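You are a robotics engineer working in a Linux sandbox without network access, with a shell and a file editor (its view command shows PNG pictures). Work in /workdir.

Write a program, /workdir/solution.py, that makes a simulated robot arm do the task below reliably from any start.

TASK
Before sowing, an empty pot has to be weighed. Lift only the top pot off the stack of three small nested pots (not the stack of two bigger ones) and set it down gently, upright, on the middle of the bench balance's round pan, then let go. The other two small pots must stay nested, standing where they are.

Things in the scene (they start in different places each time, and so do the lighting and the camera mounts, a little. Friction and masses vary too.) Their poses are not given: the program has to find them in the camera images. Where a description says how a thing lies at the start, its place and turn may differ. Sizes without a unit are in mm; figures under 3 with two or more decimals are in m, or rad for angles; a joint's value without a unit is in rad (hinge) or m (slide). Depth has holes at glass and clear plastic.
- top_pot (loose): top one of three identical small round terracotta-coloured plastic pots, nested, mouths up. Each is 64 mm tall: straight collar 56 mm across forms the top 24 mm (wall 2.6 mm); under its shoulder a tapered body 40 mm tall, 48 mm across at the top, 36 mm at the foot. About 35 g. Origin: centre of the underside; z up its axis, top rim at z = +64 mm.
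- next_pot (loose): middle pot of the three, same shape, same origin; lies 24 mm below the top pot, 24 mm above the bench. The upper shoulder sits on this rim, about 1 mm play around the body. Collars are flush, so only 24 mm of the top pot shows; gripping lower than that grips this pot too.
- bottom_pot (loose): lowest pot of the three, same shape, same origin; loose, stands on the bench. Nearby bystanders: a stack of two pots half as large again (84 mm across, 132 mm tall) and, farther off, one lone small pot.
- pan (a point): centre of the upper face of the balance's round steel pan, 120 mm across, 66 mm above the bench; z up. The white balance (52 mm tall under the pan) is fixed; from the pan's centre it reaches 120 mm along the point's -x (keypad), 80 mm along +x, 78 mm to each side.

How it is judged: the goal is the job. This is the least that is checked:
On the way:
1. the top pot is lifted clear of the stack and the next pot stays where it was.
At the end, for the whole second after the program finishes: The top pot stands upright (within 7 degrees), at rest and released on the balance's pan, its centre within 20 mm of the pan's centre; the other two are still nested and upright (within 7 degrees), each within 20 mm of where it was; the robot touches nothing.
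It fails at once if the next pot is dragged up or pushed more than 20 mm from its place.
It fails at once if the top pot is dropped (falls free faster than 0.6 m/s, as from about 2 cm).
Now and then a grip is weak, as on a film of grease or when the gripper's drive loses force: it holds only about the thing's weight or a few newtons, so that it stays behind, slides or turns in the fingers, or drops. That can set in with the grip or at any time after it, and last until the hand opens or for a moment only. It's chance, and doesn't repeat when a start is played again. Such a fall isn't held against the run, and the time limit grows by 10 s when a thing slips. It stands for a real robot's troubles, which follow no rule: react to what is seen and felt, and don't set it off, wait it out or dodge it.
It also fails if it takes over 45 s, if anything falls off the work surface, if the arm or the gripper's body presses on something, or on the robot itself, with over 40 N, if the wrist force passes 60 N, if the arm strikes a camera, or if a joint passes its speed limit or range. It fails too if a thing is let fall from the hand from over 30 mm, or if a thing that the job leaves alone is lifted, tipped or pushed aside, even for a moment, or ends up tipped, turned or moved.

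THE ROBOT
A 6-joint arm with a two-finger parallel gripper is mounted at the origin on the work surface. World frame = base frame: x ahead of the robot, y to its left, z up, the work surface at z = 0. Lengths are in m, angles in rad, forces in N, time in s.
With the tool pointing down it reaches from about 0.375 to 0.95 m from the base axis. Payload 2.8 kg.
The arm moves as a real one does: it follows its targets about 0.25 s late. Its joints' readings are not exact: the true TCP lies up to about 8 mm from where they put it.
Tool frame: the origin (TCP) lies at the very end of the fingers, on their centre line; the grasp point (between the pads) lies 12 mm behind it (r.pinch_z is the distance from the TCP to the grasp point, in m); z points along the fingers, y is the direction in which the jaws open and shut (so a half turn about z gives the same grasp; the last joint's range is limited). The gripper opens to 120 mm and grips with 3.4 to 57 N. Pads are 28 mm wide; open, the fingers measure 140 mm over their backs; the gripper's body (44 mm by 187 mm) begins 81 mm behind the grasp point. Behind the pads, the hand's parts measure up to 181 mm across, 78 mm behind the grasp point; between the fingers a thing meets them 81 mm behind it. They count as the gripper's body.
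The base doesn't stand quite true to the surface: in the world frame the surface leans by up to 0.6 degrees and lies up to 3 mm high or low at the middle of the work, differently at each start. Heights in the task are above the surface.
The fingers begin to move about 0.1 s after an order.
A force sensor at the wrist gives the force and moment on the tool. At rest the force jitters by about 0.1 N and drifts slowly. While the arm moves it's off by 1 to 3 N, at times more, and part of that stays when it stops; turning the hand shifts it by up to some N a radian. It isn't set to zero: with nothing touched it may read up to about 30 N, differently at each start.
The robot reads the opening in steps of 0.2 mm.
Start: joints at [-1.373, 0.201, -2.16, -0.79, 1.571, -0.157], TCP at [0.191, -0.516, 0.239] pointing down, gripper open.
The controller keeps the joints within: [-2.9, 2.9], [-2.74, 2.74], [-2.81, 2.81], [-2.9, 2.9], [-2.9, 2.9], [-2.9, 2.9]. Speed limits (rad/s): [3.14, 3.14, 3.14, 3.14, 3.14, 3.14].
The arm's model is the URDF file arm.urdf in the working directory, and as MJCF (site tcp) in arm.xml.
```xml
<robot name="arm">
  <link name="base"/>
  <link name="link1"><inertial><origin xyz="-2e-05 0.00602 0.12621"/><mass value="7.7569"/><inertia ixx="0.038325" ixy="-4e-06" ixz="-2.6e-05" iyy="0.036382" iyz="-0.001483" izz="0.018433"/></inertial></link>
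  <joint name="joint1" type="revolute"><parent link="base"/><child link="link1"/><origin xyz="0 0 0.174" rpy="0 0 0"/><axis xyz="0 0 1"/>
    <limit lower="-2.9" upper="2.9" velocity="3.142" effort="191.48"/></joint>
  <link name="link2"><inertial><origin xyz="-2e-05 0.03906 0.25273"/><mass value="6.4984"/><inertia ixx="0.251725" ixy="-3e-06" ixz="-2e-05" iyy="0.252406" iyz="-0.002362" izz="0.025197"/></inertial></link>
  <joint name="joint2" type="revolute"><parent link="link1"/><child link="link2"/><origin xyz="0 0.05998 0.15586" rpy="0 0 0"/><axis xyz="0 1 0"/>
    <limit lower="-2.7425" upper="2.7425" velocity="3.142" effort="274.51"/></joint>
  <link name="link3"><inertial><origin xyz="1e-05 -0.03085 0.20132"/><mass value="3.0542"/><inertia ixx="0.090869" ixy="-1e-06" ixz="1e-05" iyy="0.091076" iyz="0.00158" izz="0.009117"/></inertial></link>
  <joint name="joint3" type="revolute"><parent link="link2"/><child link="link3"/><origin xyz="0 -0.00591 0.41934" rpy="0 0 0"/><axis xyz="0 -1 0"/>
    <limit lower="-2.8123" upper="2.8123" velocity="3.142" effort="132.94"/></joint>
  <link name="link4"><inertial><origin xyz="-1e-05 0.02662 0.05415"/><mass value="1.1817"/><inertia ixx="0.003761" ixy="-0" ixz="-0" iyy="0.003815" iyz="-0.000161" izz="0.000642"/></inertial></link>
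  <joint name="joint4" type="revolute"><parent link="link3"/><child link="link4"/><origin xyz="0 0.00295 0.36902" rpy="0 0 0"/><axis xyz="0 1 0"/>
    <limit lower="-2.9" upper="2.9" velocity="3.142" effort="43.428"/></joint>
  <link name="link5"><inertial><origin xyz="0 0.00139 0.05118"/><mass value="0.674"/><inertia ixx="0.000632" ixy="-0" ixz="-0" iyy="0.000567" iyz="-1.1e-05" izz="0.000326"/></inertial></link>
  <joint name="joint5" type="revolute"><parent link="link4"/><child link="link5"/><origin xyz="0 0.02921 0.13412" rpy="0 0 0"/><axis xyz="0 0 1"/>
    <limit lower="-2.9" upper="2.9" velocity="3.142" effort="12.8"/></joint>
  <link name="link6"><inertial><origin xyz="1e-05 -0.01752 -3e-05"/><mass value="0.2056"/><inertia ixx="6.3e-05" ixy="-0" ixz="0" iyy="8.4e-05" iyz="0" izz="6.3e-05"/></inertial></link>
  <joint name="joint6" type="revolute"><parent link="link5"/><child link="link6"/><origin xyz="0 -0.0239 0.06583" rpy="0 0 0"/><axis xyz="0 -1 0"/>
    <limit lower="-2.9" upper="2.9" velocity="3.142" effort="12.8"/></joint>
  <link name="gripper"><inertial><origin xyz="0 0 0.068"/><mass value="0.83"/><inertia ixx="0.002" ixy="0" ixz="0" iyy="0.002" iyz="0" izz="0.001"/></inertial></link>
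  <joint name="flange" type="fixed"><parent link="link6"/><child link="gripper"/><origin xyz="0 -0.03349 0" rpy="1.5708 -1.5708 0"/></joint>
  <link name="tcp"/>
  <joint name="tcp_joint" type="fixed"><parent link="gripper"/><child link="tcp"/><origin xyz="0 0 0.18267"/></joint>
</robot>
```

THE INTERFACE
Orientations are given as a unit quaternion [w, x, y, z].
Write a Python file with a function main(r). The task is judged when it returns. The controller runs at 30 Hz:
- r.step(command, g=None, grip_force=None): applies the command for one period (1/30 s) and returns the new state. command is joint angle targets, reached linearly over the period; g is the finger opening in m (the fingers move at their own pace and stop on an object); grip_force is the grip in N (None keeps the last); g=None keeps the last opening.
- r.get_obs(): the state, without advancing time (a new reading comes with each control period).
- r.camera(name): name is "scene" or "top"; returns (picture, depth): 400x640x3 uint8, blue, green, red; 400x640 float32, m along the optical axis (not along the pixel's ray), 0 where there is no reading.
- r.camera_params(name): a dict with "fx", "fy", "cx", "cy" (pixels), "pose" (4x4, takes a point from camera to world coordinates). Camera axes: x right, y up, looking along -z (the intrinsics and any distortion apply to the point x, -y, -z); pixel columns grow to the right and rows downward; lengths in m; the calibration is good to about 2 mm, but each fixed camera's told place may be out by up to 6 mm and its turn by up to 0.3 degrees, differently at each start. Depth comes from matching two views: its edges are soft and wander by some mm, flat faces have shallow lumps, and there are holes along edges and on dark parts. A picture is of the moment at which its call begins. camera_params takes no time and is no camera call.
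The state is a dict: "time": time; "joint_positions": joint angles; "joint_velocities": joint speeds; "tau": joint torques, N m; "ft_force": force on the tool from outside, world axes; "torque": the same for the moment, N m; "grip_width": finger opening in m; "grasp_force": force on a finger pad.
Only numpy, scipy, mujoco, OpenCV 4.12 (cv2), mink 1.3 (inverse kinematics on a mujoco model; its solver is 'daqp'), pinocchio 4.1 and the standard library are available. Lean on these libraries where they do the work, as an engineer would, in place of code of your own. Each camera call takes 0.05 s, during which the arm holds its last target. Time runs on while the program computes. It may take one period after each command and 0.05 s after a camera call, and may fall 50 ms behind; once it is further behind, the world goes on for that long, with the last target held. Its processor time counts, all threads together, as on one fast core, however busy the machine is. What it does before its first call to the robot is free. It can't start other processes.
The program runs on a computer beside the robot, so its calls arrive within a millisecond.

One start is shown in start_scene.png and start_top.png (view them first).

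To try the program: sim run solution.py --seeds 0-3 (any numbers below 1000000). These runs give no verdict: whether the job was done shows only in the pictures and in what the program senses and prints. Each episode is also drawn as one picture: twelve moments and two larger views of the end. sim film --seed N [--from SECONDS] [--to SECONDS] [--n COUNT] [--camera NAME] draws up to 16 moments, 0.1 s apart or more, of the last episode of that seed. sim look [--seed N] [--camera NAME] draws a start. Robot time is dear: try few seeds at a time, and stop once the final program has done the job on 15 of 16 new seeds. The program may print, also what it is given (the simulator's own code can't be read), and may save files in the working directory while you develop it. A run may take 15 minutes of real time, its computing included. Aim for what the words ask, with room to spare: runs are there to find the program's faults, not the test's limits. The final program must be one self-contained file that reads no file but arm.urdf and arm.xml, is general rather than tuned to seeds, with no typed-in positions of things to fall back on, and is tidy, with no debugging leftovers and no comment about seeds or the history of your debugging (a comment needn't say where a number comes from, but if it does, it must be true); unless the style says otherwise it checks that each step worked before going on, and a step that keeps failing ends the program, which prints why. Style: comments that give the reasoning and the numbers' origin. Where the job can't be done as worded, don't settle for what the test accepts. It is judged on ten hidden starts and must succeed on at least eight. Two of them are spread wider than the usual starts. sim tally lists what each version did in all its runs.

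View /workdir/start_scene.png

View /workdir/start_top.png

```bash
cd /workdir; ls -la; cat arm.xml; sim --help; nproc
```

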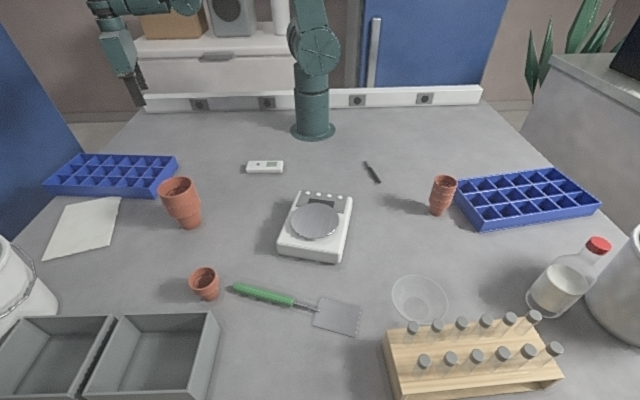

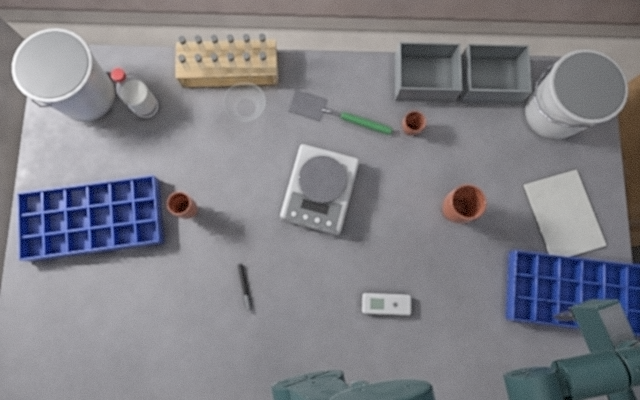

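```text
total 708
drwxr-xr-x  3 agent agent   4096 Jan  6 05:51 .
drwxr-xr-x 23 root  root    4096 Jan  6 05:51 ..
-rw-r--r--  1 agent agent   3051 Jan  1  1970 arm.urdf
-rw-r--r--  1 agent agent   2091 Jan  1  1970 arm.xml
drwxr-xr-x  2 agent agent   4096 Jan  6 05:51 pics
-rw-r--r--  1 agent agent 343735 Jan  1  1970 start_scene.png
-rw-r--r--  1 agent agent 360108 Jan  1  1970 start_top.png
<mujoco model="arm">
  <compiler angle="radian" eulerseq="XYZ"/>
  <worldbody>
    <body name="link1" pos="0 0 0.174" euler="0 0 0">
      <joint name="joint1" axis="0 0 1" range="-2.9 2.9" armature="3.19"/>
      <inertial pos="-2e-05 0.00602 0.12621" mass="7.7569" fullinertia="0.038325 0.036382 0.018433 -4e-06 -2.6e-05 -0.001483"/>
      <body name="link2" pos="0 0.05998 0.15586" euler="0 0 0">
        <joint name="joint2" axis="0 1 0" range="-2.7425 2.7425" armature="5.22"/>
        <inertial pos="-2e-05 0.03906 0.25273" mass="6.4984" fullinertia="0.251725 0.252406 0.025197 -3e-06 -2e-05 -0.002362"/>
        <body name="link3" pos="0 -0.00591 0.41934" euler="0 0 0">
          <joint name="joint3" axis="0 -1 0" range="-2.8123 2.8123" armature="1.76"/>
          <inertial pos="1e-05 -0.03085 0.20132" mass="3.0542" fullinertia="0.090869 0.091076 0.009117 -1e-06 1e-05 0.00158"/>
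          <body name="link4" pos="0 0.00295 0.36902" euler="0 0 0">
            <joint name="joint4" axis="0 1 0" range="-2.9 2.9" armature="0.224"/>
            <inertial pos="-1e-05 0.02662 0.05415" mass="1.1817" fullinertia="0.003761 0.003815 0.000642 -0 -0 -0.000161"/>
            <body name="link5" pos="0 0.02921 0.13412" euler="0 0 0">
              <joint name="joint5" axis="0 0 1" range="-2.9 2.9" armature="0.0714"/>
              <inertial pos="0 0.00139 0.05118" mass="0.674" fullinertia="0.000632 0.000567 0.000326 -0 -0 -1.1e-05"/>
              <body name="link6" pos="0 -0.0239 0.06583" euler="0 0 0">
                <joint name="joint6" axis="0 -1 0" range="-2.9 2.9" armature="0.0624"/>
                <inertial pos="1e-05 -0.01752 -3e-05" mass="0.2056" fullinertia="6.3e-05 8.4e-05 6.3e-05 -0 0 0"/>
                <body name="gripper" pos="0 -0.03349 0" euler="1.5708 -1.5708 0">
                  <inertial pos="0 0 0.068" mass="0.83" diaginertia="0.002 0.002 0.001"/>
                  <site name="tcp" pos="0 0 0.18267"/>
                </body>
              </body>
            </body>
          </body>
        </body>
      </body>
    </body>
  </worldbody>
</mujoco>usage: sim [-h] {run,look,film,tally} ...

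positional arguments:
  {run,look,film,tally}

options:
  -h, --help            show this help message and exit
4
```

```bash
cd /workdir; sim run --help; sim look --help; sim film --help; mkdir -p dev; cat > dev/cap.py <<'E'
import numpy as np, pickle, time
def main(r):
    o=r.get_obs(); d={'obs':o}
    for n in ('scene','top'):
        d[n]=[r.camera(n) for _ in range(4)]; d[n+'_p']=r.camera_params(n)
    print(o, d['scene_p'], d['top_p'], r.pinch_z, [a for a in dir(r) if a[0]!='_'])
    pickle.dump(d,open('/workdir/dev/cap_%d.pkl'%int(time.time()*1000),'wb'))
E
sim run dev/cap.py --seeds 0-5; ls dev pics
```

```text
usage: sim run [-h] [--seeds SEEDS] [--film] program

positional arguments:
  program

options:
  -h, --help     show this help message and exit
  --seeds SEEDS
  --film
usage: sim look [-h] [--seed SEED] [--camera CAMERA]

options:
  -h, --help       show this help message and exit
  --seed SEED
  --camera CAMERA
usage: sim film [-h] [--seed SEED] [--from START] [--to STOP] [--n N]
                [--camera CAMERA]

options:
  -h, --help       show this help message and exit
  --seed SEED
  --from START
  --to STOP
  --n N
  --camera CAMERA
seed 0: ran (1.7 s)
  peaks (forces smoothed over 0.04 s; joint_speed as a share of its limit): {'wrist_N': 0.03, 'joint_speed': 0.0}
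  printed:
    {'time': 0.0, 'joint_positions': array([-1.37338842,  0.20075595, -2.16061145, -0.7856693 ,  1.57082861,
           -0.15744769]), 'joint_velocities': array([-6.62899353e-05, -1.01901068e-03, -4.88356483e-04, -6.49761164e-04,
           -2.07282747e-03, -4.38074840e-04]), 'tau': array([-1.56039389e-01, -4.06023569e+01,  2.35984619e+01, -3.84952687e+00,
           -5.34925232e-03,  1.92796903e-03]), 'ft_force': array([  6.14691883,  11.94117502, -20.00955597]), 'torque': array([ 0.38377722, -0.02238291,  0.1050768 ]), 'grasp_force': 0.0, 'grip_width': 0.12006} {'fx': 294.53843389779445, 'fy': 294.53843389779445, 'cx': 319.14885637023485, 'cy': 199.2821705809721, 'pose': array([[ 0.0283018 , -0.71107173,  0.70254964,  1.06251411],
           [ 0.99953315,  0.01203802, -0.02808156, -0.00790045],
           [ 0.01151069,  0.70301641,  0.71108047,  0.61722205],
           [ 0.        ,  0.        ,  0.        ,  1.        ]])} {'fx': 493.2503895937185, 'fy': 493.2503895937185, 'cx': 320.08424631542766, 'cy': 202.07290334812197, 'pose': array([[-0.02379462,  0.97598111, -0.2165518 ,  0.26698231],
           [-0.99968637, -0.02492094, -0.00247152, -0.00380655],
           [-0.00780883,  0.21642508,  0.976268  ,  1.2539002 ],
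           [ 0.        ,  0.        ,  0.        ,  1.        ]])} 0.0115 ['MotionError', 'camera', 'camera_params', 'get_obs', 'pinch_z', 'step']
seed 1: ran (1.7 s)
  peaks (forces smoothed over 0.04 s; joint_speed as a share of its limit): {'wrist_N': 0.04, 'joint_speed': 0.0}
  printed:
    {'time': 0.0, 'joint_positions': array([-1.37344118,  0.20077593, -2.16064314, -0.78569528,  1.57078903,
           -0.15738922]), 'joint_velocities': array([-1.08383468e-03, -6.35281825e-05,  7.56338404e-05, -3.08602421e-04,
            6.47484003e-04,  1.25271874e-03]), 'tau': array([ 1.92755610e-01, -4.07288685e+01,  2.35411642e+01, -3.84496153e+00,
            9.59384511e-03,  4.42552480e-03]), 'ft_force': array([  1.81326953, -11.29346605,  -5.1572954 ]), 'torque': array([ 0.02986018, -0.00121036,  0.02072155]), 'grasp_force': 0.0, 'grip_width': 0.12006} {'fx': 294.53843389779445, 'fy': 294.53843389779445, 'cx': 319.14885637023485, 'cy': 199.2821705809721, 'pose': array([[ 0.08339757, -0.67907159,  0.72931928,  1.06994562],
           [ 0.99649535,  0.05207743, -0.06545965, -0.02556476],
           [ 0.00647071,  0.73222245,  0.68103481,  0.57173346],
           [ 0.        ,  0.        ,  0.        ,  1.        ]])} {'fx': 493.2503895937185, 'fy': 493.2503895937185, 'cx': 320.08424631542766, 'cy': 202.07290334812197, 'pose': array([[-3.82713583e-02,  9.75685123e-01, -2.15809738e-01,
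             2.59807742e-01],
           [-9.99227927e-01, -3.92858809e-02, -4.11656496e-04,
             1.44432999e-02],
           [-8.87992280e-03,  2.15627363e-01,  9.76435347e-01,
             1.27438977e+00],
           [ 0.00000000e+00,  0.00000000e+00,  0.00000000e+00,
             1.00000000e+00]])} 0.0115 ['MotionError', 'camera', 'camera_params', 'get_obs', 'pinch_z', 'step']
seed 2: ran (1.7 s)
  peaks (forces smoothed over 0.04 s; joint_speed as a share of its limit): {'wrist_N': 0.25, 'joint_speed': 0.0}
  printed:
    {'time': 0.0, 'joint_positions': array([-1.37334771,  0.20096666, -2.16693524, -0.78567232,  1.57079698,
           -0.15737068]), 'joint_velocities': array([-0.00071271, -0.00034517,  0.00045155,  0.00160446,  0.00120296,
           -0.00111531]), 'tau': array([-1.28475820e-01, -4.12585144e+01,  1.51889906e+01, -3.79536482e+00,
           -7.25165695e-03, -3.68425973e-03]), 'ft_force': array([ -0.45845562,  -4.37784208, -17.14760104]), 'torque': array([ 0.10422256, -0.25621172,  0.06337095]), 'grasp_force': 0.0, 'grip_width': 0.12006} {'fx': 294.53843389779445, 'fy': 294.53843389779445, 'cx': 319.14885637023485, 'cy': 199.2821705809721, 'pose': array([[ 0.0130095 , -0.70386867,  0.71021099,  1.08065351],
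           [ 0.99987791,  0.01530574, -0.00314651, -0.00247476],
           [-0.00865557,  0.71016522,  0.70398185,  0.6008098 ],
           [ 0.        ,  0.        ,  0.        ,  1.        ]])} {'fx': 493.2503895937185, 'fy': 493.2503895937185, 'cx': 320.08424631542766, 'cy': 202.07290334812197, 'pose': array([[-0.09372815,  0.97061751, -0.22162285,  0.25844232],
           [-0.99558767, -0.09238114,  0.01645964,  0.0218398 ],
           [-0.00449776,  0.22218771,  0.97499353,  1.27665822],
           [ 0.        ,  0.        ,  0.        ,  1.        ]])} 0.0115 ['MotionError', 'camera', 'camera_params', 'get_obs', 'pinch_z', 'step']
seed 3: ran (1.7 s)
  peaks (forces smoothed over 0.04 s; joint_speed as a share of its limit): {'wrist_N': 0.03, 'joint_speed': 0.0}
  printed:
    {'time': 0.0, 'joint_positions': array([-1.37330765,  0.2007727 , -2.16065001, -0.78568261,  1.5709111 ,
           -0.1574011 ]), 'joint_velocities': array([-0.00162864,  0.00028805,  0.00162958,  0.00011473, -0.00129282,
           -0.0009603 ]), 'tau': array([-2.46808663e-01, -4.07473218e+01,  2.35338081e+01, -3.84472009e+00,
           -1.26369157e-02, -6.53673910e-04]), 'ft_force': array([ 5.6088153 , -0.07118758,  0.42879737]), 'torque': array([-0.00835827, -0.07223747,  0.04778266]), 'grasp_force': 0.0, 'grip_width': 0.12006} {'fx': 294.53843389779445, 'fy': 294.53843389779445, 'cx': 319.14885637023485, 'cy': 199.2821705809721, 'pose': array([[ 0.03474395, -0.71081487,  0.70252052,  1.07495173],
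           [ 0.99939275,  0.02657037, -0.02254202, -0.01548384],
           [-0.00264303,  0.70287711,  0.71130639,  0.60487495],
           [ 0.        ,  0.        ,  0.        ,  1.        ]])} {'fx': 493.2503895937185, 'fy': 493.2503895937185, 'cx': 320.08424631542766, 'cy': 202.07290334812197, 'pose': array([[ 0.02306412,  0.97923466, -0.20141381,  0.26105337],
           [-0.99970411,  0.02103288, -0.01221945,  0.01022894],
           [-0.0077294 ,  0.20163604,  0.97943002,  1.27364135],
           [ 0.        ,  0.        ,  0.        ,  1.        ]])} 0.0115 ['MotionError', 'camera', 'camera_params', 'get_obs', 'pinch_z', 'step']
seed 4: ran (1.7 s)
  peaks (forces smoothed over 0.04 s; joint_speed as a share of its limit): {'wrist_N': 1.15, 'joint_speed': 0.01}
  printed:
    {'time': 0.0, 'joint_positions': array([-1.37344579,  0.20576409, -2.16712444, -0.78544519,  1.57079318,
           -0.15740225]), 'joint_velocities': array([-0.00164965,  0.01389746, -0.02061555,  0.01408193, -0.00177642,
            0.00027629]), 'tau': array([ 1.57787363e-01, -2.32012122e+01,  1.50053118e+01, -3.78189148e+00,
            6.73663968e-03, -2.54916102e-03]), 'ft_force': array([-13.90392209,  -1.11865339,  -4.23115868]), 'torque': array([-0.06377553,  0.37639314,  0.11827949]), 'grasp_force': 0.0, 'grip_width': 0.12006} {'fx': 294.53843389779445, 'fy': 294.53843389779445, 'cx': 319.14885637023485, 'cy': 199.2821705809721, 'pose': array([[ 0.04036847, -0.67485552,  0.7368449 ,  1.08204472],
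           [ 0.99914399,  0.03393409, -0.0236594 ,  0.01239671],
           [-0.00903749,  0.73716925,  0.67564771,  0.60112872],
           [ 0.        ,  0.        ,  0.        ,  1.        ]])} {'fx': 493.2503895937185, 'fy': 493.2503895937185, 'cx': 320.08424631542766, 'cy': 202.07290334812197, 'pose': array([[ 0.08067708,  0.97246175, -0.21865351,  0.25782761],
           [-0.99672659,  0.07986114, -0.01258192,  0.00289754],
           [ 0.00522649,  0.21895284,  0.97572144,  1.28027299],
           [ 0.        ,  0.        ,  0.        ,  1.        ]])} 0.0115 ['MotionError', 'camera', 'camera_params', 'get_obs', 'pinch_z', 'step']
seed 5: ran (1.7 s)
  peaks (forces smoothed over 0.04 s; joint_speed as a share of its limit): {'wrist_N': 0.14, 'joint_speed': 0.0}
  printed:
    {'time': 0.0, 'joint_positions': array([-1.37338086,  0.20552854, -2.16071134, -0.78567247,  1.57080902,
           -0.15742909]), 'joint_velocities': array([ 1.33637529e-03,  1.72424239e-03, -8.69569292e-04, -7.00477460e-04,
            1.61628249e-03,  9.57547369e-06]), 'tau': array([-1.11872776e-01, -2.30723917e+01,  2.35800145e+01, -3.84308163e+00,
           -2.34782624e-03,  2.24610873e-03]), 'ft_force': array([  2.78527669, -14.06440089,  -2.73094903]), 'torque': array([-0.95724852, -0.10971384, -0.41652344]), 'grasp_force': 0.0, 'grip_width': 0.12006} {'fx': 294.53843389779445, 'fy': 294.53843389779445, 'cx': 319.14885637023485, 'cy': 199.2821705809721, 'pose': array([[ 0.03032725, -0.70327375,  0.71027198,  1.06884551],
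           [ 0.99926526,  0.00467172, -0.03804102, -0.0218238 ],
           [ 0.02343506,  0.71090379,  0.70289871,  0.59937515],
           [ 0.        ,  0.        ,  0.        ,  1.        ]])} {'fx': 493.2503895937185, 'fy': 493.2503895937185, 'cx': 320.08424631542766, 'cy': 202.07290334812197, 'pose': array([[-0.09865281,  0.97206107, -0.21299038,  0.25944651],
           [-0.99505522, -0.09883812,  0.00980472,  0.01473579],
           [-0.01152079,  0.21290445,  0.9770051 ,  1.26261979],
           [ 0.        ,  0.        ,  0.        ,  1.        ]])} 0.0115 ['MotionError', 'camera', 'camera_params', 'get_obs', 'pinch_z', 'step']
6 run
dev:
cap.py
cap_1799214708078.pkl
cap_1799214708190.pkl
cap_1799214708275.pkl
cap_1799214708330.pkl
cap_1799214717243.pkl
cap_1799214717268.pkl

pics:
```

```bash
cd /workdir; cat > dev/v.py <<'E'
import pickle,glob,cv2,numpy as np
fs=sorted(glob.glob('dev/cap_*.pkl'))
rows=[]
for f in fs:
    d=pickle.load(open(f,'rb')); print(f,d['scene_p']['pose'][:3,3])
    rows.append(np.hstack([d['scene'][0][0],d['top'][0][0]]))
cv2.imwrite('dev/a.png',np.vstack(rows[:3]));cv2.imwrite('dev/b.png',np.vstack(rows[3:]))
def cloud(D,p):
    v,u=np.mgrid[:400,:640]
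    P=np.stack([(u-p['cx'])/p['fx']*D,-(v-p['cy'])/p['fy']*D,-D],-1)
    return P@p['pose'][:3,:3].T+p['pose'][:3,3]
d=pickle.load(open(fs[0],'rb'))
o=[]
for n in('scene','top'):
    D=d[n][0][1];P=cloud(D,d[n+'_p'])
    im=cv2.applyColorMap(np.clip((P[...,2]+.015)/.16*255,0,255).astype('u1'),cv2.COLORMAP_TURBO);im[D==0]=0
    o.append(cv2.resize(im,None,fx=2,fy=2,interpolation=0))
    S=np.array([x[1] for x in d[n]]);m=(S>0).all(0);print(np.median(S.std(0)[m]))
cv2.imwrite('dev/c.png',np.vstack(o))
E
python3 dev/v.py
```

View /workdir/dev/a.png

View /workdir/dev/b.png

View /workdir/dev/c.png

```text
dev/cap_1799214708078.pkl [ 1.06994562 -0.02556476  0.57173346]
dev/cap_1799214708190.pkl [ 1.08065351 -0.00247476  0.6008098 ]
dev/cap_1799214708275.pkl [ 1.06251411 -0.00790045  0.61722205]
dev/cap_1799214708330.pkl [ 1.07495173 -0.01548384  0.60487495]
dev/cap_1799214717243.pkl [ 1.06884551 -0.0218238   0.59937515]
dev/cap_1799214717268.pkl [1.08204472 0.01239671 0.60112872]
0.0013704961
0.0024008635
```

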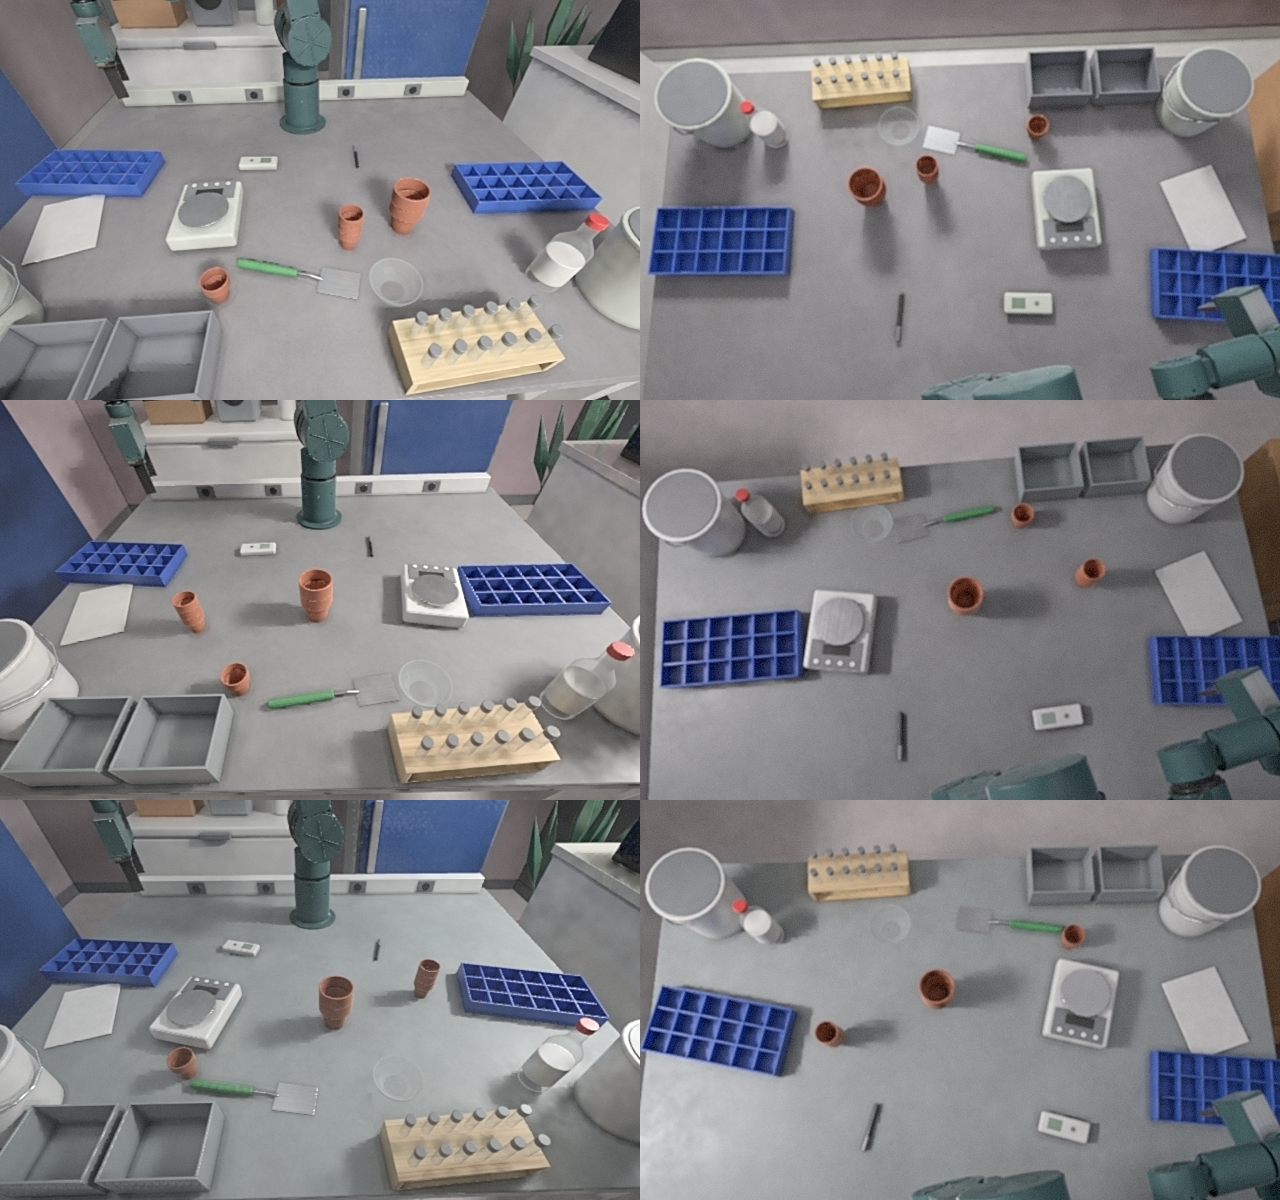

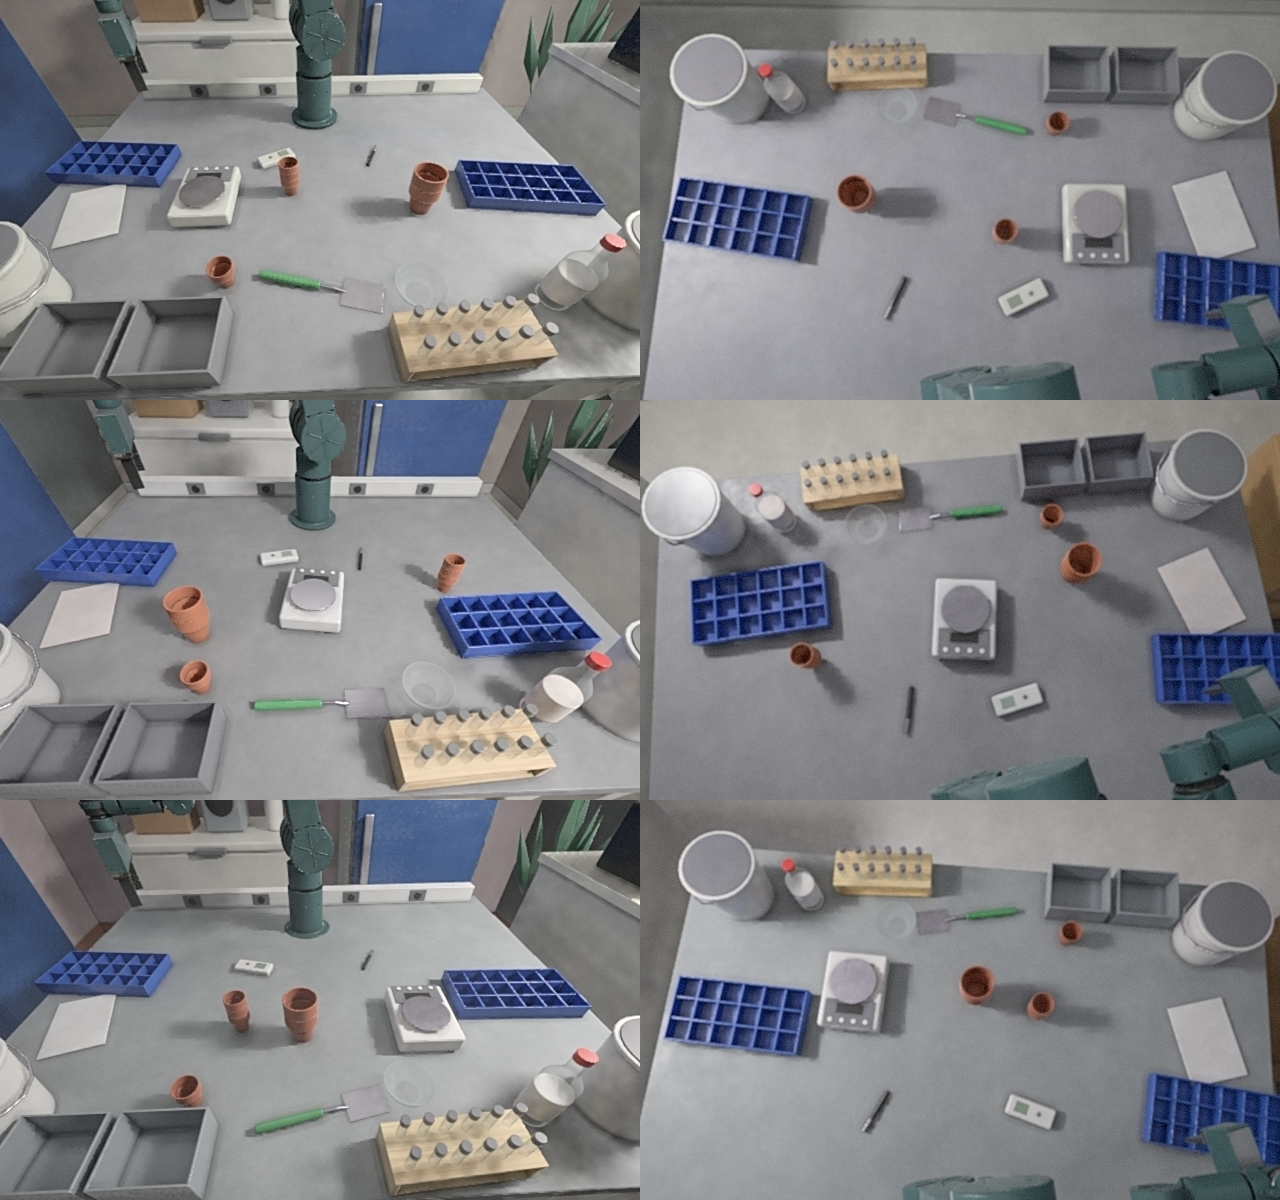

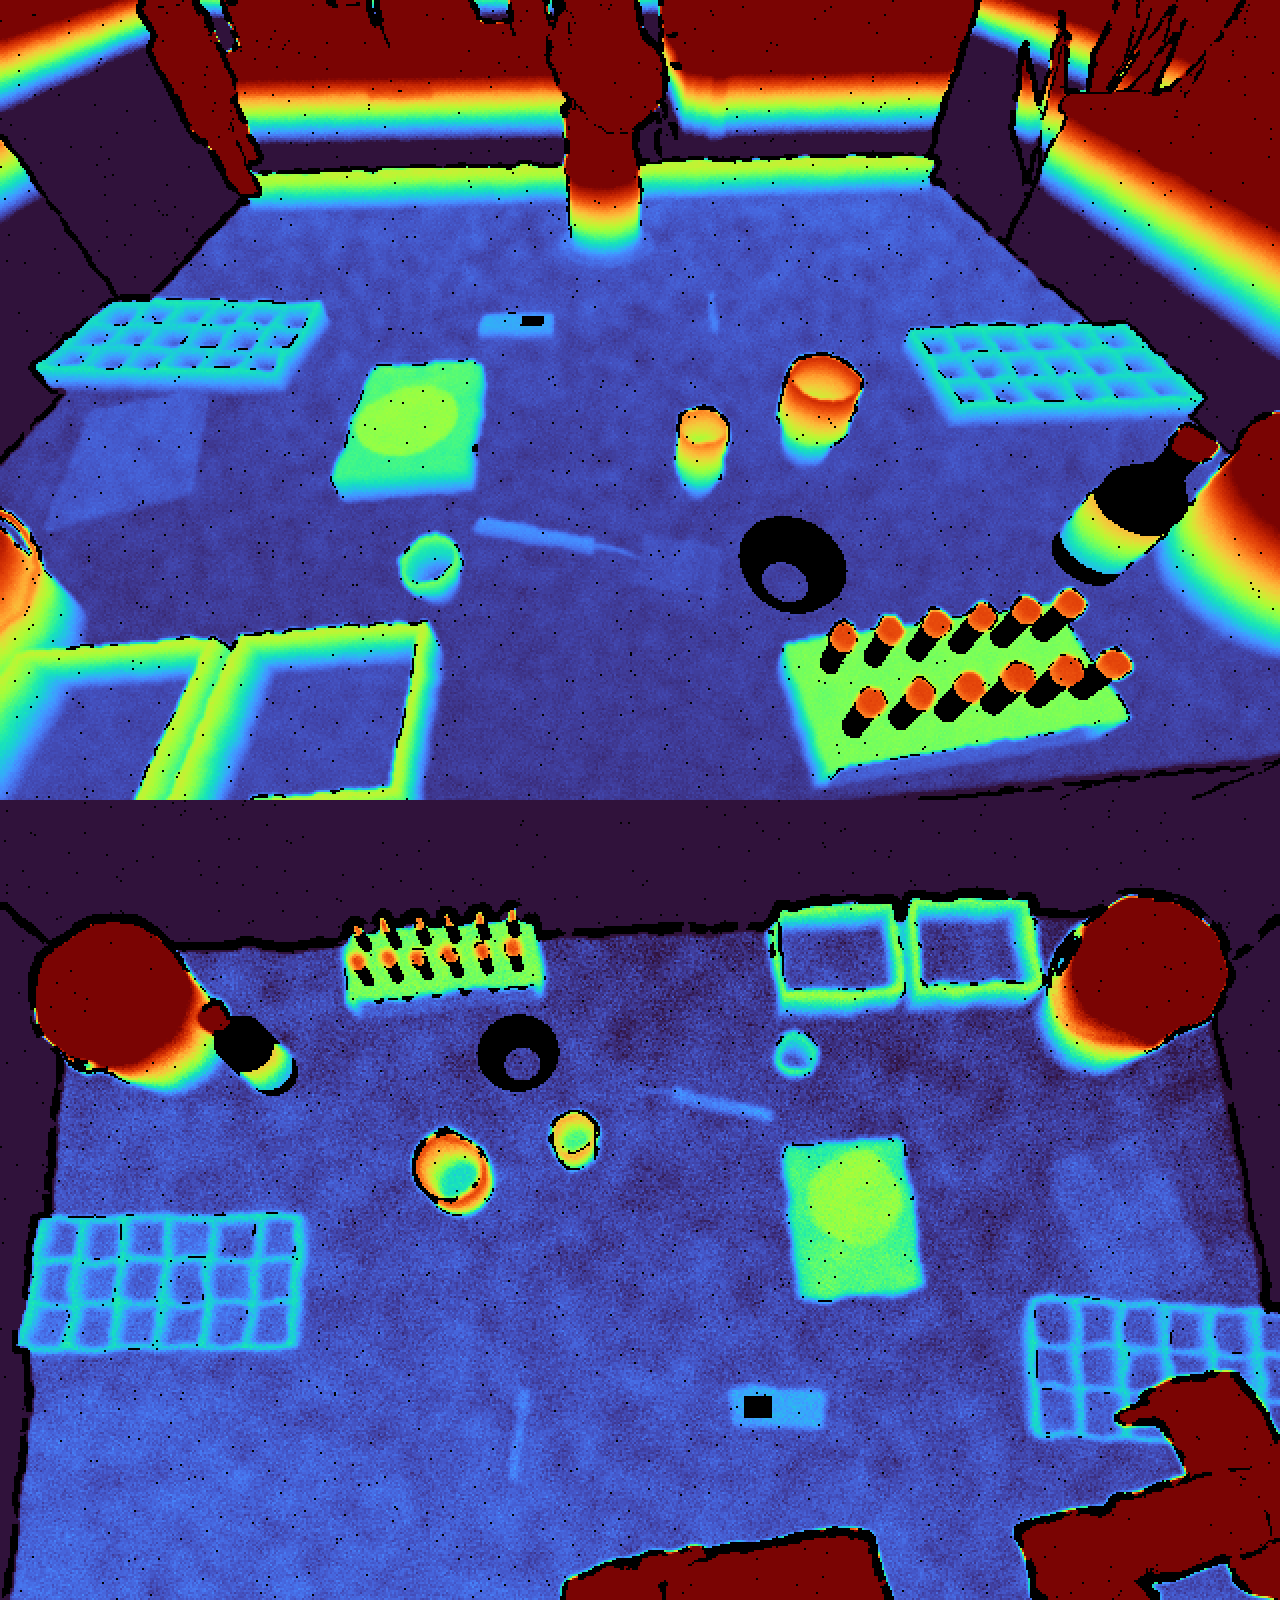

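```bash
cd /workdir; cat > dev/cap2.py <<'E'
import numpy as np, pickle, time, cv2, mujoco, mink
from scipy.spatial.transform import Rotation as Rot
m=mujoco.MjModel.from_xml_path('arm.xml'); cfg=mink.Configuration(m)
task=mink.FrameTask('tcp','site',1.,.5,lm_damping=1e-3)
def fk(q):
    cfg.update(q); T=cfg.get_transform_frame_to_world('tcp','site'); return T.translation().copy(),T.rotation().as_matrix()
def ik(p,R,q):
    cfg.update(q); task.set_target(mink.SE3.from_rotation_and_translation(mink.SO3.from_matrix(R),p))
    for i in range(30):
        v=mink.solve_ik(cfg,[task],1.,'daqp',1e-6); cfg.integrate_inplace(v*min(1,.4/(abs(v).max()+1e-9)),1.)
        if abs(v).max()<1e-5:break
    return cfg.q.copy()
def cloud(D,p):
    v,u=np.mgrid[:400,:640]
    P=np.stack([(u-p['cx'])/p['fx']*D,-(v-p['cy'])/p['fy']*D,-D],-1)
    return P@p['pose'][:3,:3].T+p['pose'][:3,3]
def main(r):
    d={'shots':[],'log':[]}
    for n in ('scene','top'): d[n]=[r.camera(n) for _ in range(3)]; d[n+'_p']=r.camera_params(n)
    im,D=d['scene'][0];P=cloud(D,d['scene_p']);h=cv2.cvtColor(im,cv2.COLOR_BGR2HSV)
    k=(h[...,0]<14)&(h[...,1]>90)&(D>0)&(P[...,0]>.25)&(P[...,2]>.01)
    n,l=cv2.connectedComponents(k.astype('u1'));c=None
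    for i in range(1,n):
        Q=P[l==i]
        if len(Q)>150:
            t=np.percentile(Q[:,2],98);print(len(Q),t)
            if .095<t<.12: T=Q[Q[:,2]>t-.012];c=(T.max(0)+T.min(0))/2
    print(c)
    q=r.get_obs()['joint_positions'].copy();print(fk(q))
    def go(q1,T,g=None):
        nonlocal q
        N=int(T*30)
        for i in range(1,N+1):
            s=i/N;s=s**3*(10-15*s+6*s*s);cmd=q+(q1-q)*s;d['log'].append((cmd,r.step(cmd,g)))
        q=q1
    def shot():
        d['shots'].append((r.get_obs(),[r.camera('scene') for _ in range(3)],[r.camera('top') for _ in range(1)]))
        print(fk(r.get_obs()['joint_positions'])[0]-fk(q)[0],r.get_obs()['grip_width'])
    a=d['scene_p']['pose'][:2,3]-c[:2];a/=np.linalg.norm(a)
    def R(t):
        x=Rot.from_euler('z',t).apply([a[0],a[1],0]);x=x*np.sign(fk(q)[1][:,0]@x if t==0 else 1)
        return x
    def Rm(t):
        x=-Rot.from_euler('z',t).apply([a[0],a[1],0]);z=np.array([0,0,-1.]);return np.stack([x,np.cross(z,x),z],1)
    go(ik(np.r_[c[:2],.24],Rm(0),q),2.2,.09);print(q)
    go(ik(np.r_[c[:2],.145],Rm(0),q),1);go(q,1);shot()
    go(ik(np.r_[c[:2],.17],Rm(0),q),.6,.056);go(q,1);shot()
    go(ik(np.r_[c[:2],.17],Rm(1.2),q),1.5,.09);go(q,1);shot()
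    go(ik(np.r_[.8,0,.3],Rm(0),q),1.8,.09);go(q,.7);shot()
    go(ik(np.r_[.8,0,.3],Rm(1.3),q),1.3,.09);go(q,.7);shot()
    d['c']=c
    pickle.dump(d,open('/workdir/dev/hov_%d.pkl'%int(time.time()*1000),'wb'))
E
sim run dev/cap2.py --seeds 6-7; ls dev pics
```

```text
seed 6: stopped at 0.30 s: the program stopped with an error, or used up its computing time (0.3 s)
  peaks (forces smoothed over 0.04 s; joint_speed as a share of its limit): {'wrist_N': 1.15, 'joint_speed': 0.01}
  printed:
    Traceback (most recent call last):
      File "/workdir/dev/cap2.py", line 39, in main
        a=d['scene_p']['pose'][:2,3]-c[:2];a/=np.linalg.norm(a)
                                     ~^^^^
    TypeError: 'NoneType' object is not subscriptable
    1519 0.13062941535139724
    274 0.20411418938723577
    572 0.061274600565315376
    None
    (array([ 0.1901342 , -0.51106961,  0.2321059 ]), array([[ 0.34735646, -0.93772808, -0.00308803],
           [-0.93760455, -0.34736148,  0.01541797],
           [-0.01553053, -0.00246018, -0.99987637]]))
seed 7: stopped at 0.30 s: the program stopped with an error, or used up its computing time (0.3 s)
  peaks (forces smoothed over 0.04 s; joint_speed as a share of its limit): {'wrist_N': 0.03, 'joint_speed': 0.0}
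  printed:
    Traceback (most recent call last):
      File "/workdir/dev/cap2.py", line 39, in main
        a=d['scene_p']['pose'][:2,3]-c[:2];a/=np.linalg.norm(a)
                                     ~^^^^
    TypeError: 'NoneType' object is not subscriptable
    1210 0.131450465003426
    609 0.06150222619905132
    None
    (array([ 0.19089169, -0.51461833,  0.23756341]), array([[ 3.47425981e-01, -9.37706982e-01, -8.95963175e-04],
           [-9.37696061e-01, -3.47426318e-01,  4.58801767e-03],
           [-4.61349739e-03, -7.53855399e-04, -9.99989074e-01]]))
2 run
dev:
a.png
b.png
c.png
cap.py
cap2.py
cap_1799214708078.pkl
cap_1799214708190.pkl
cap_1799214708275.pkl
cap_1799214708330.pkl
cap_1799214717243.pkl
cap_1799214717268.pkl
v.py

pics:
```

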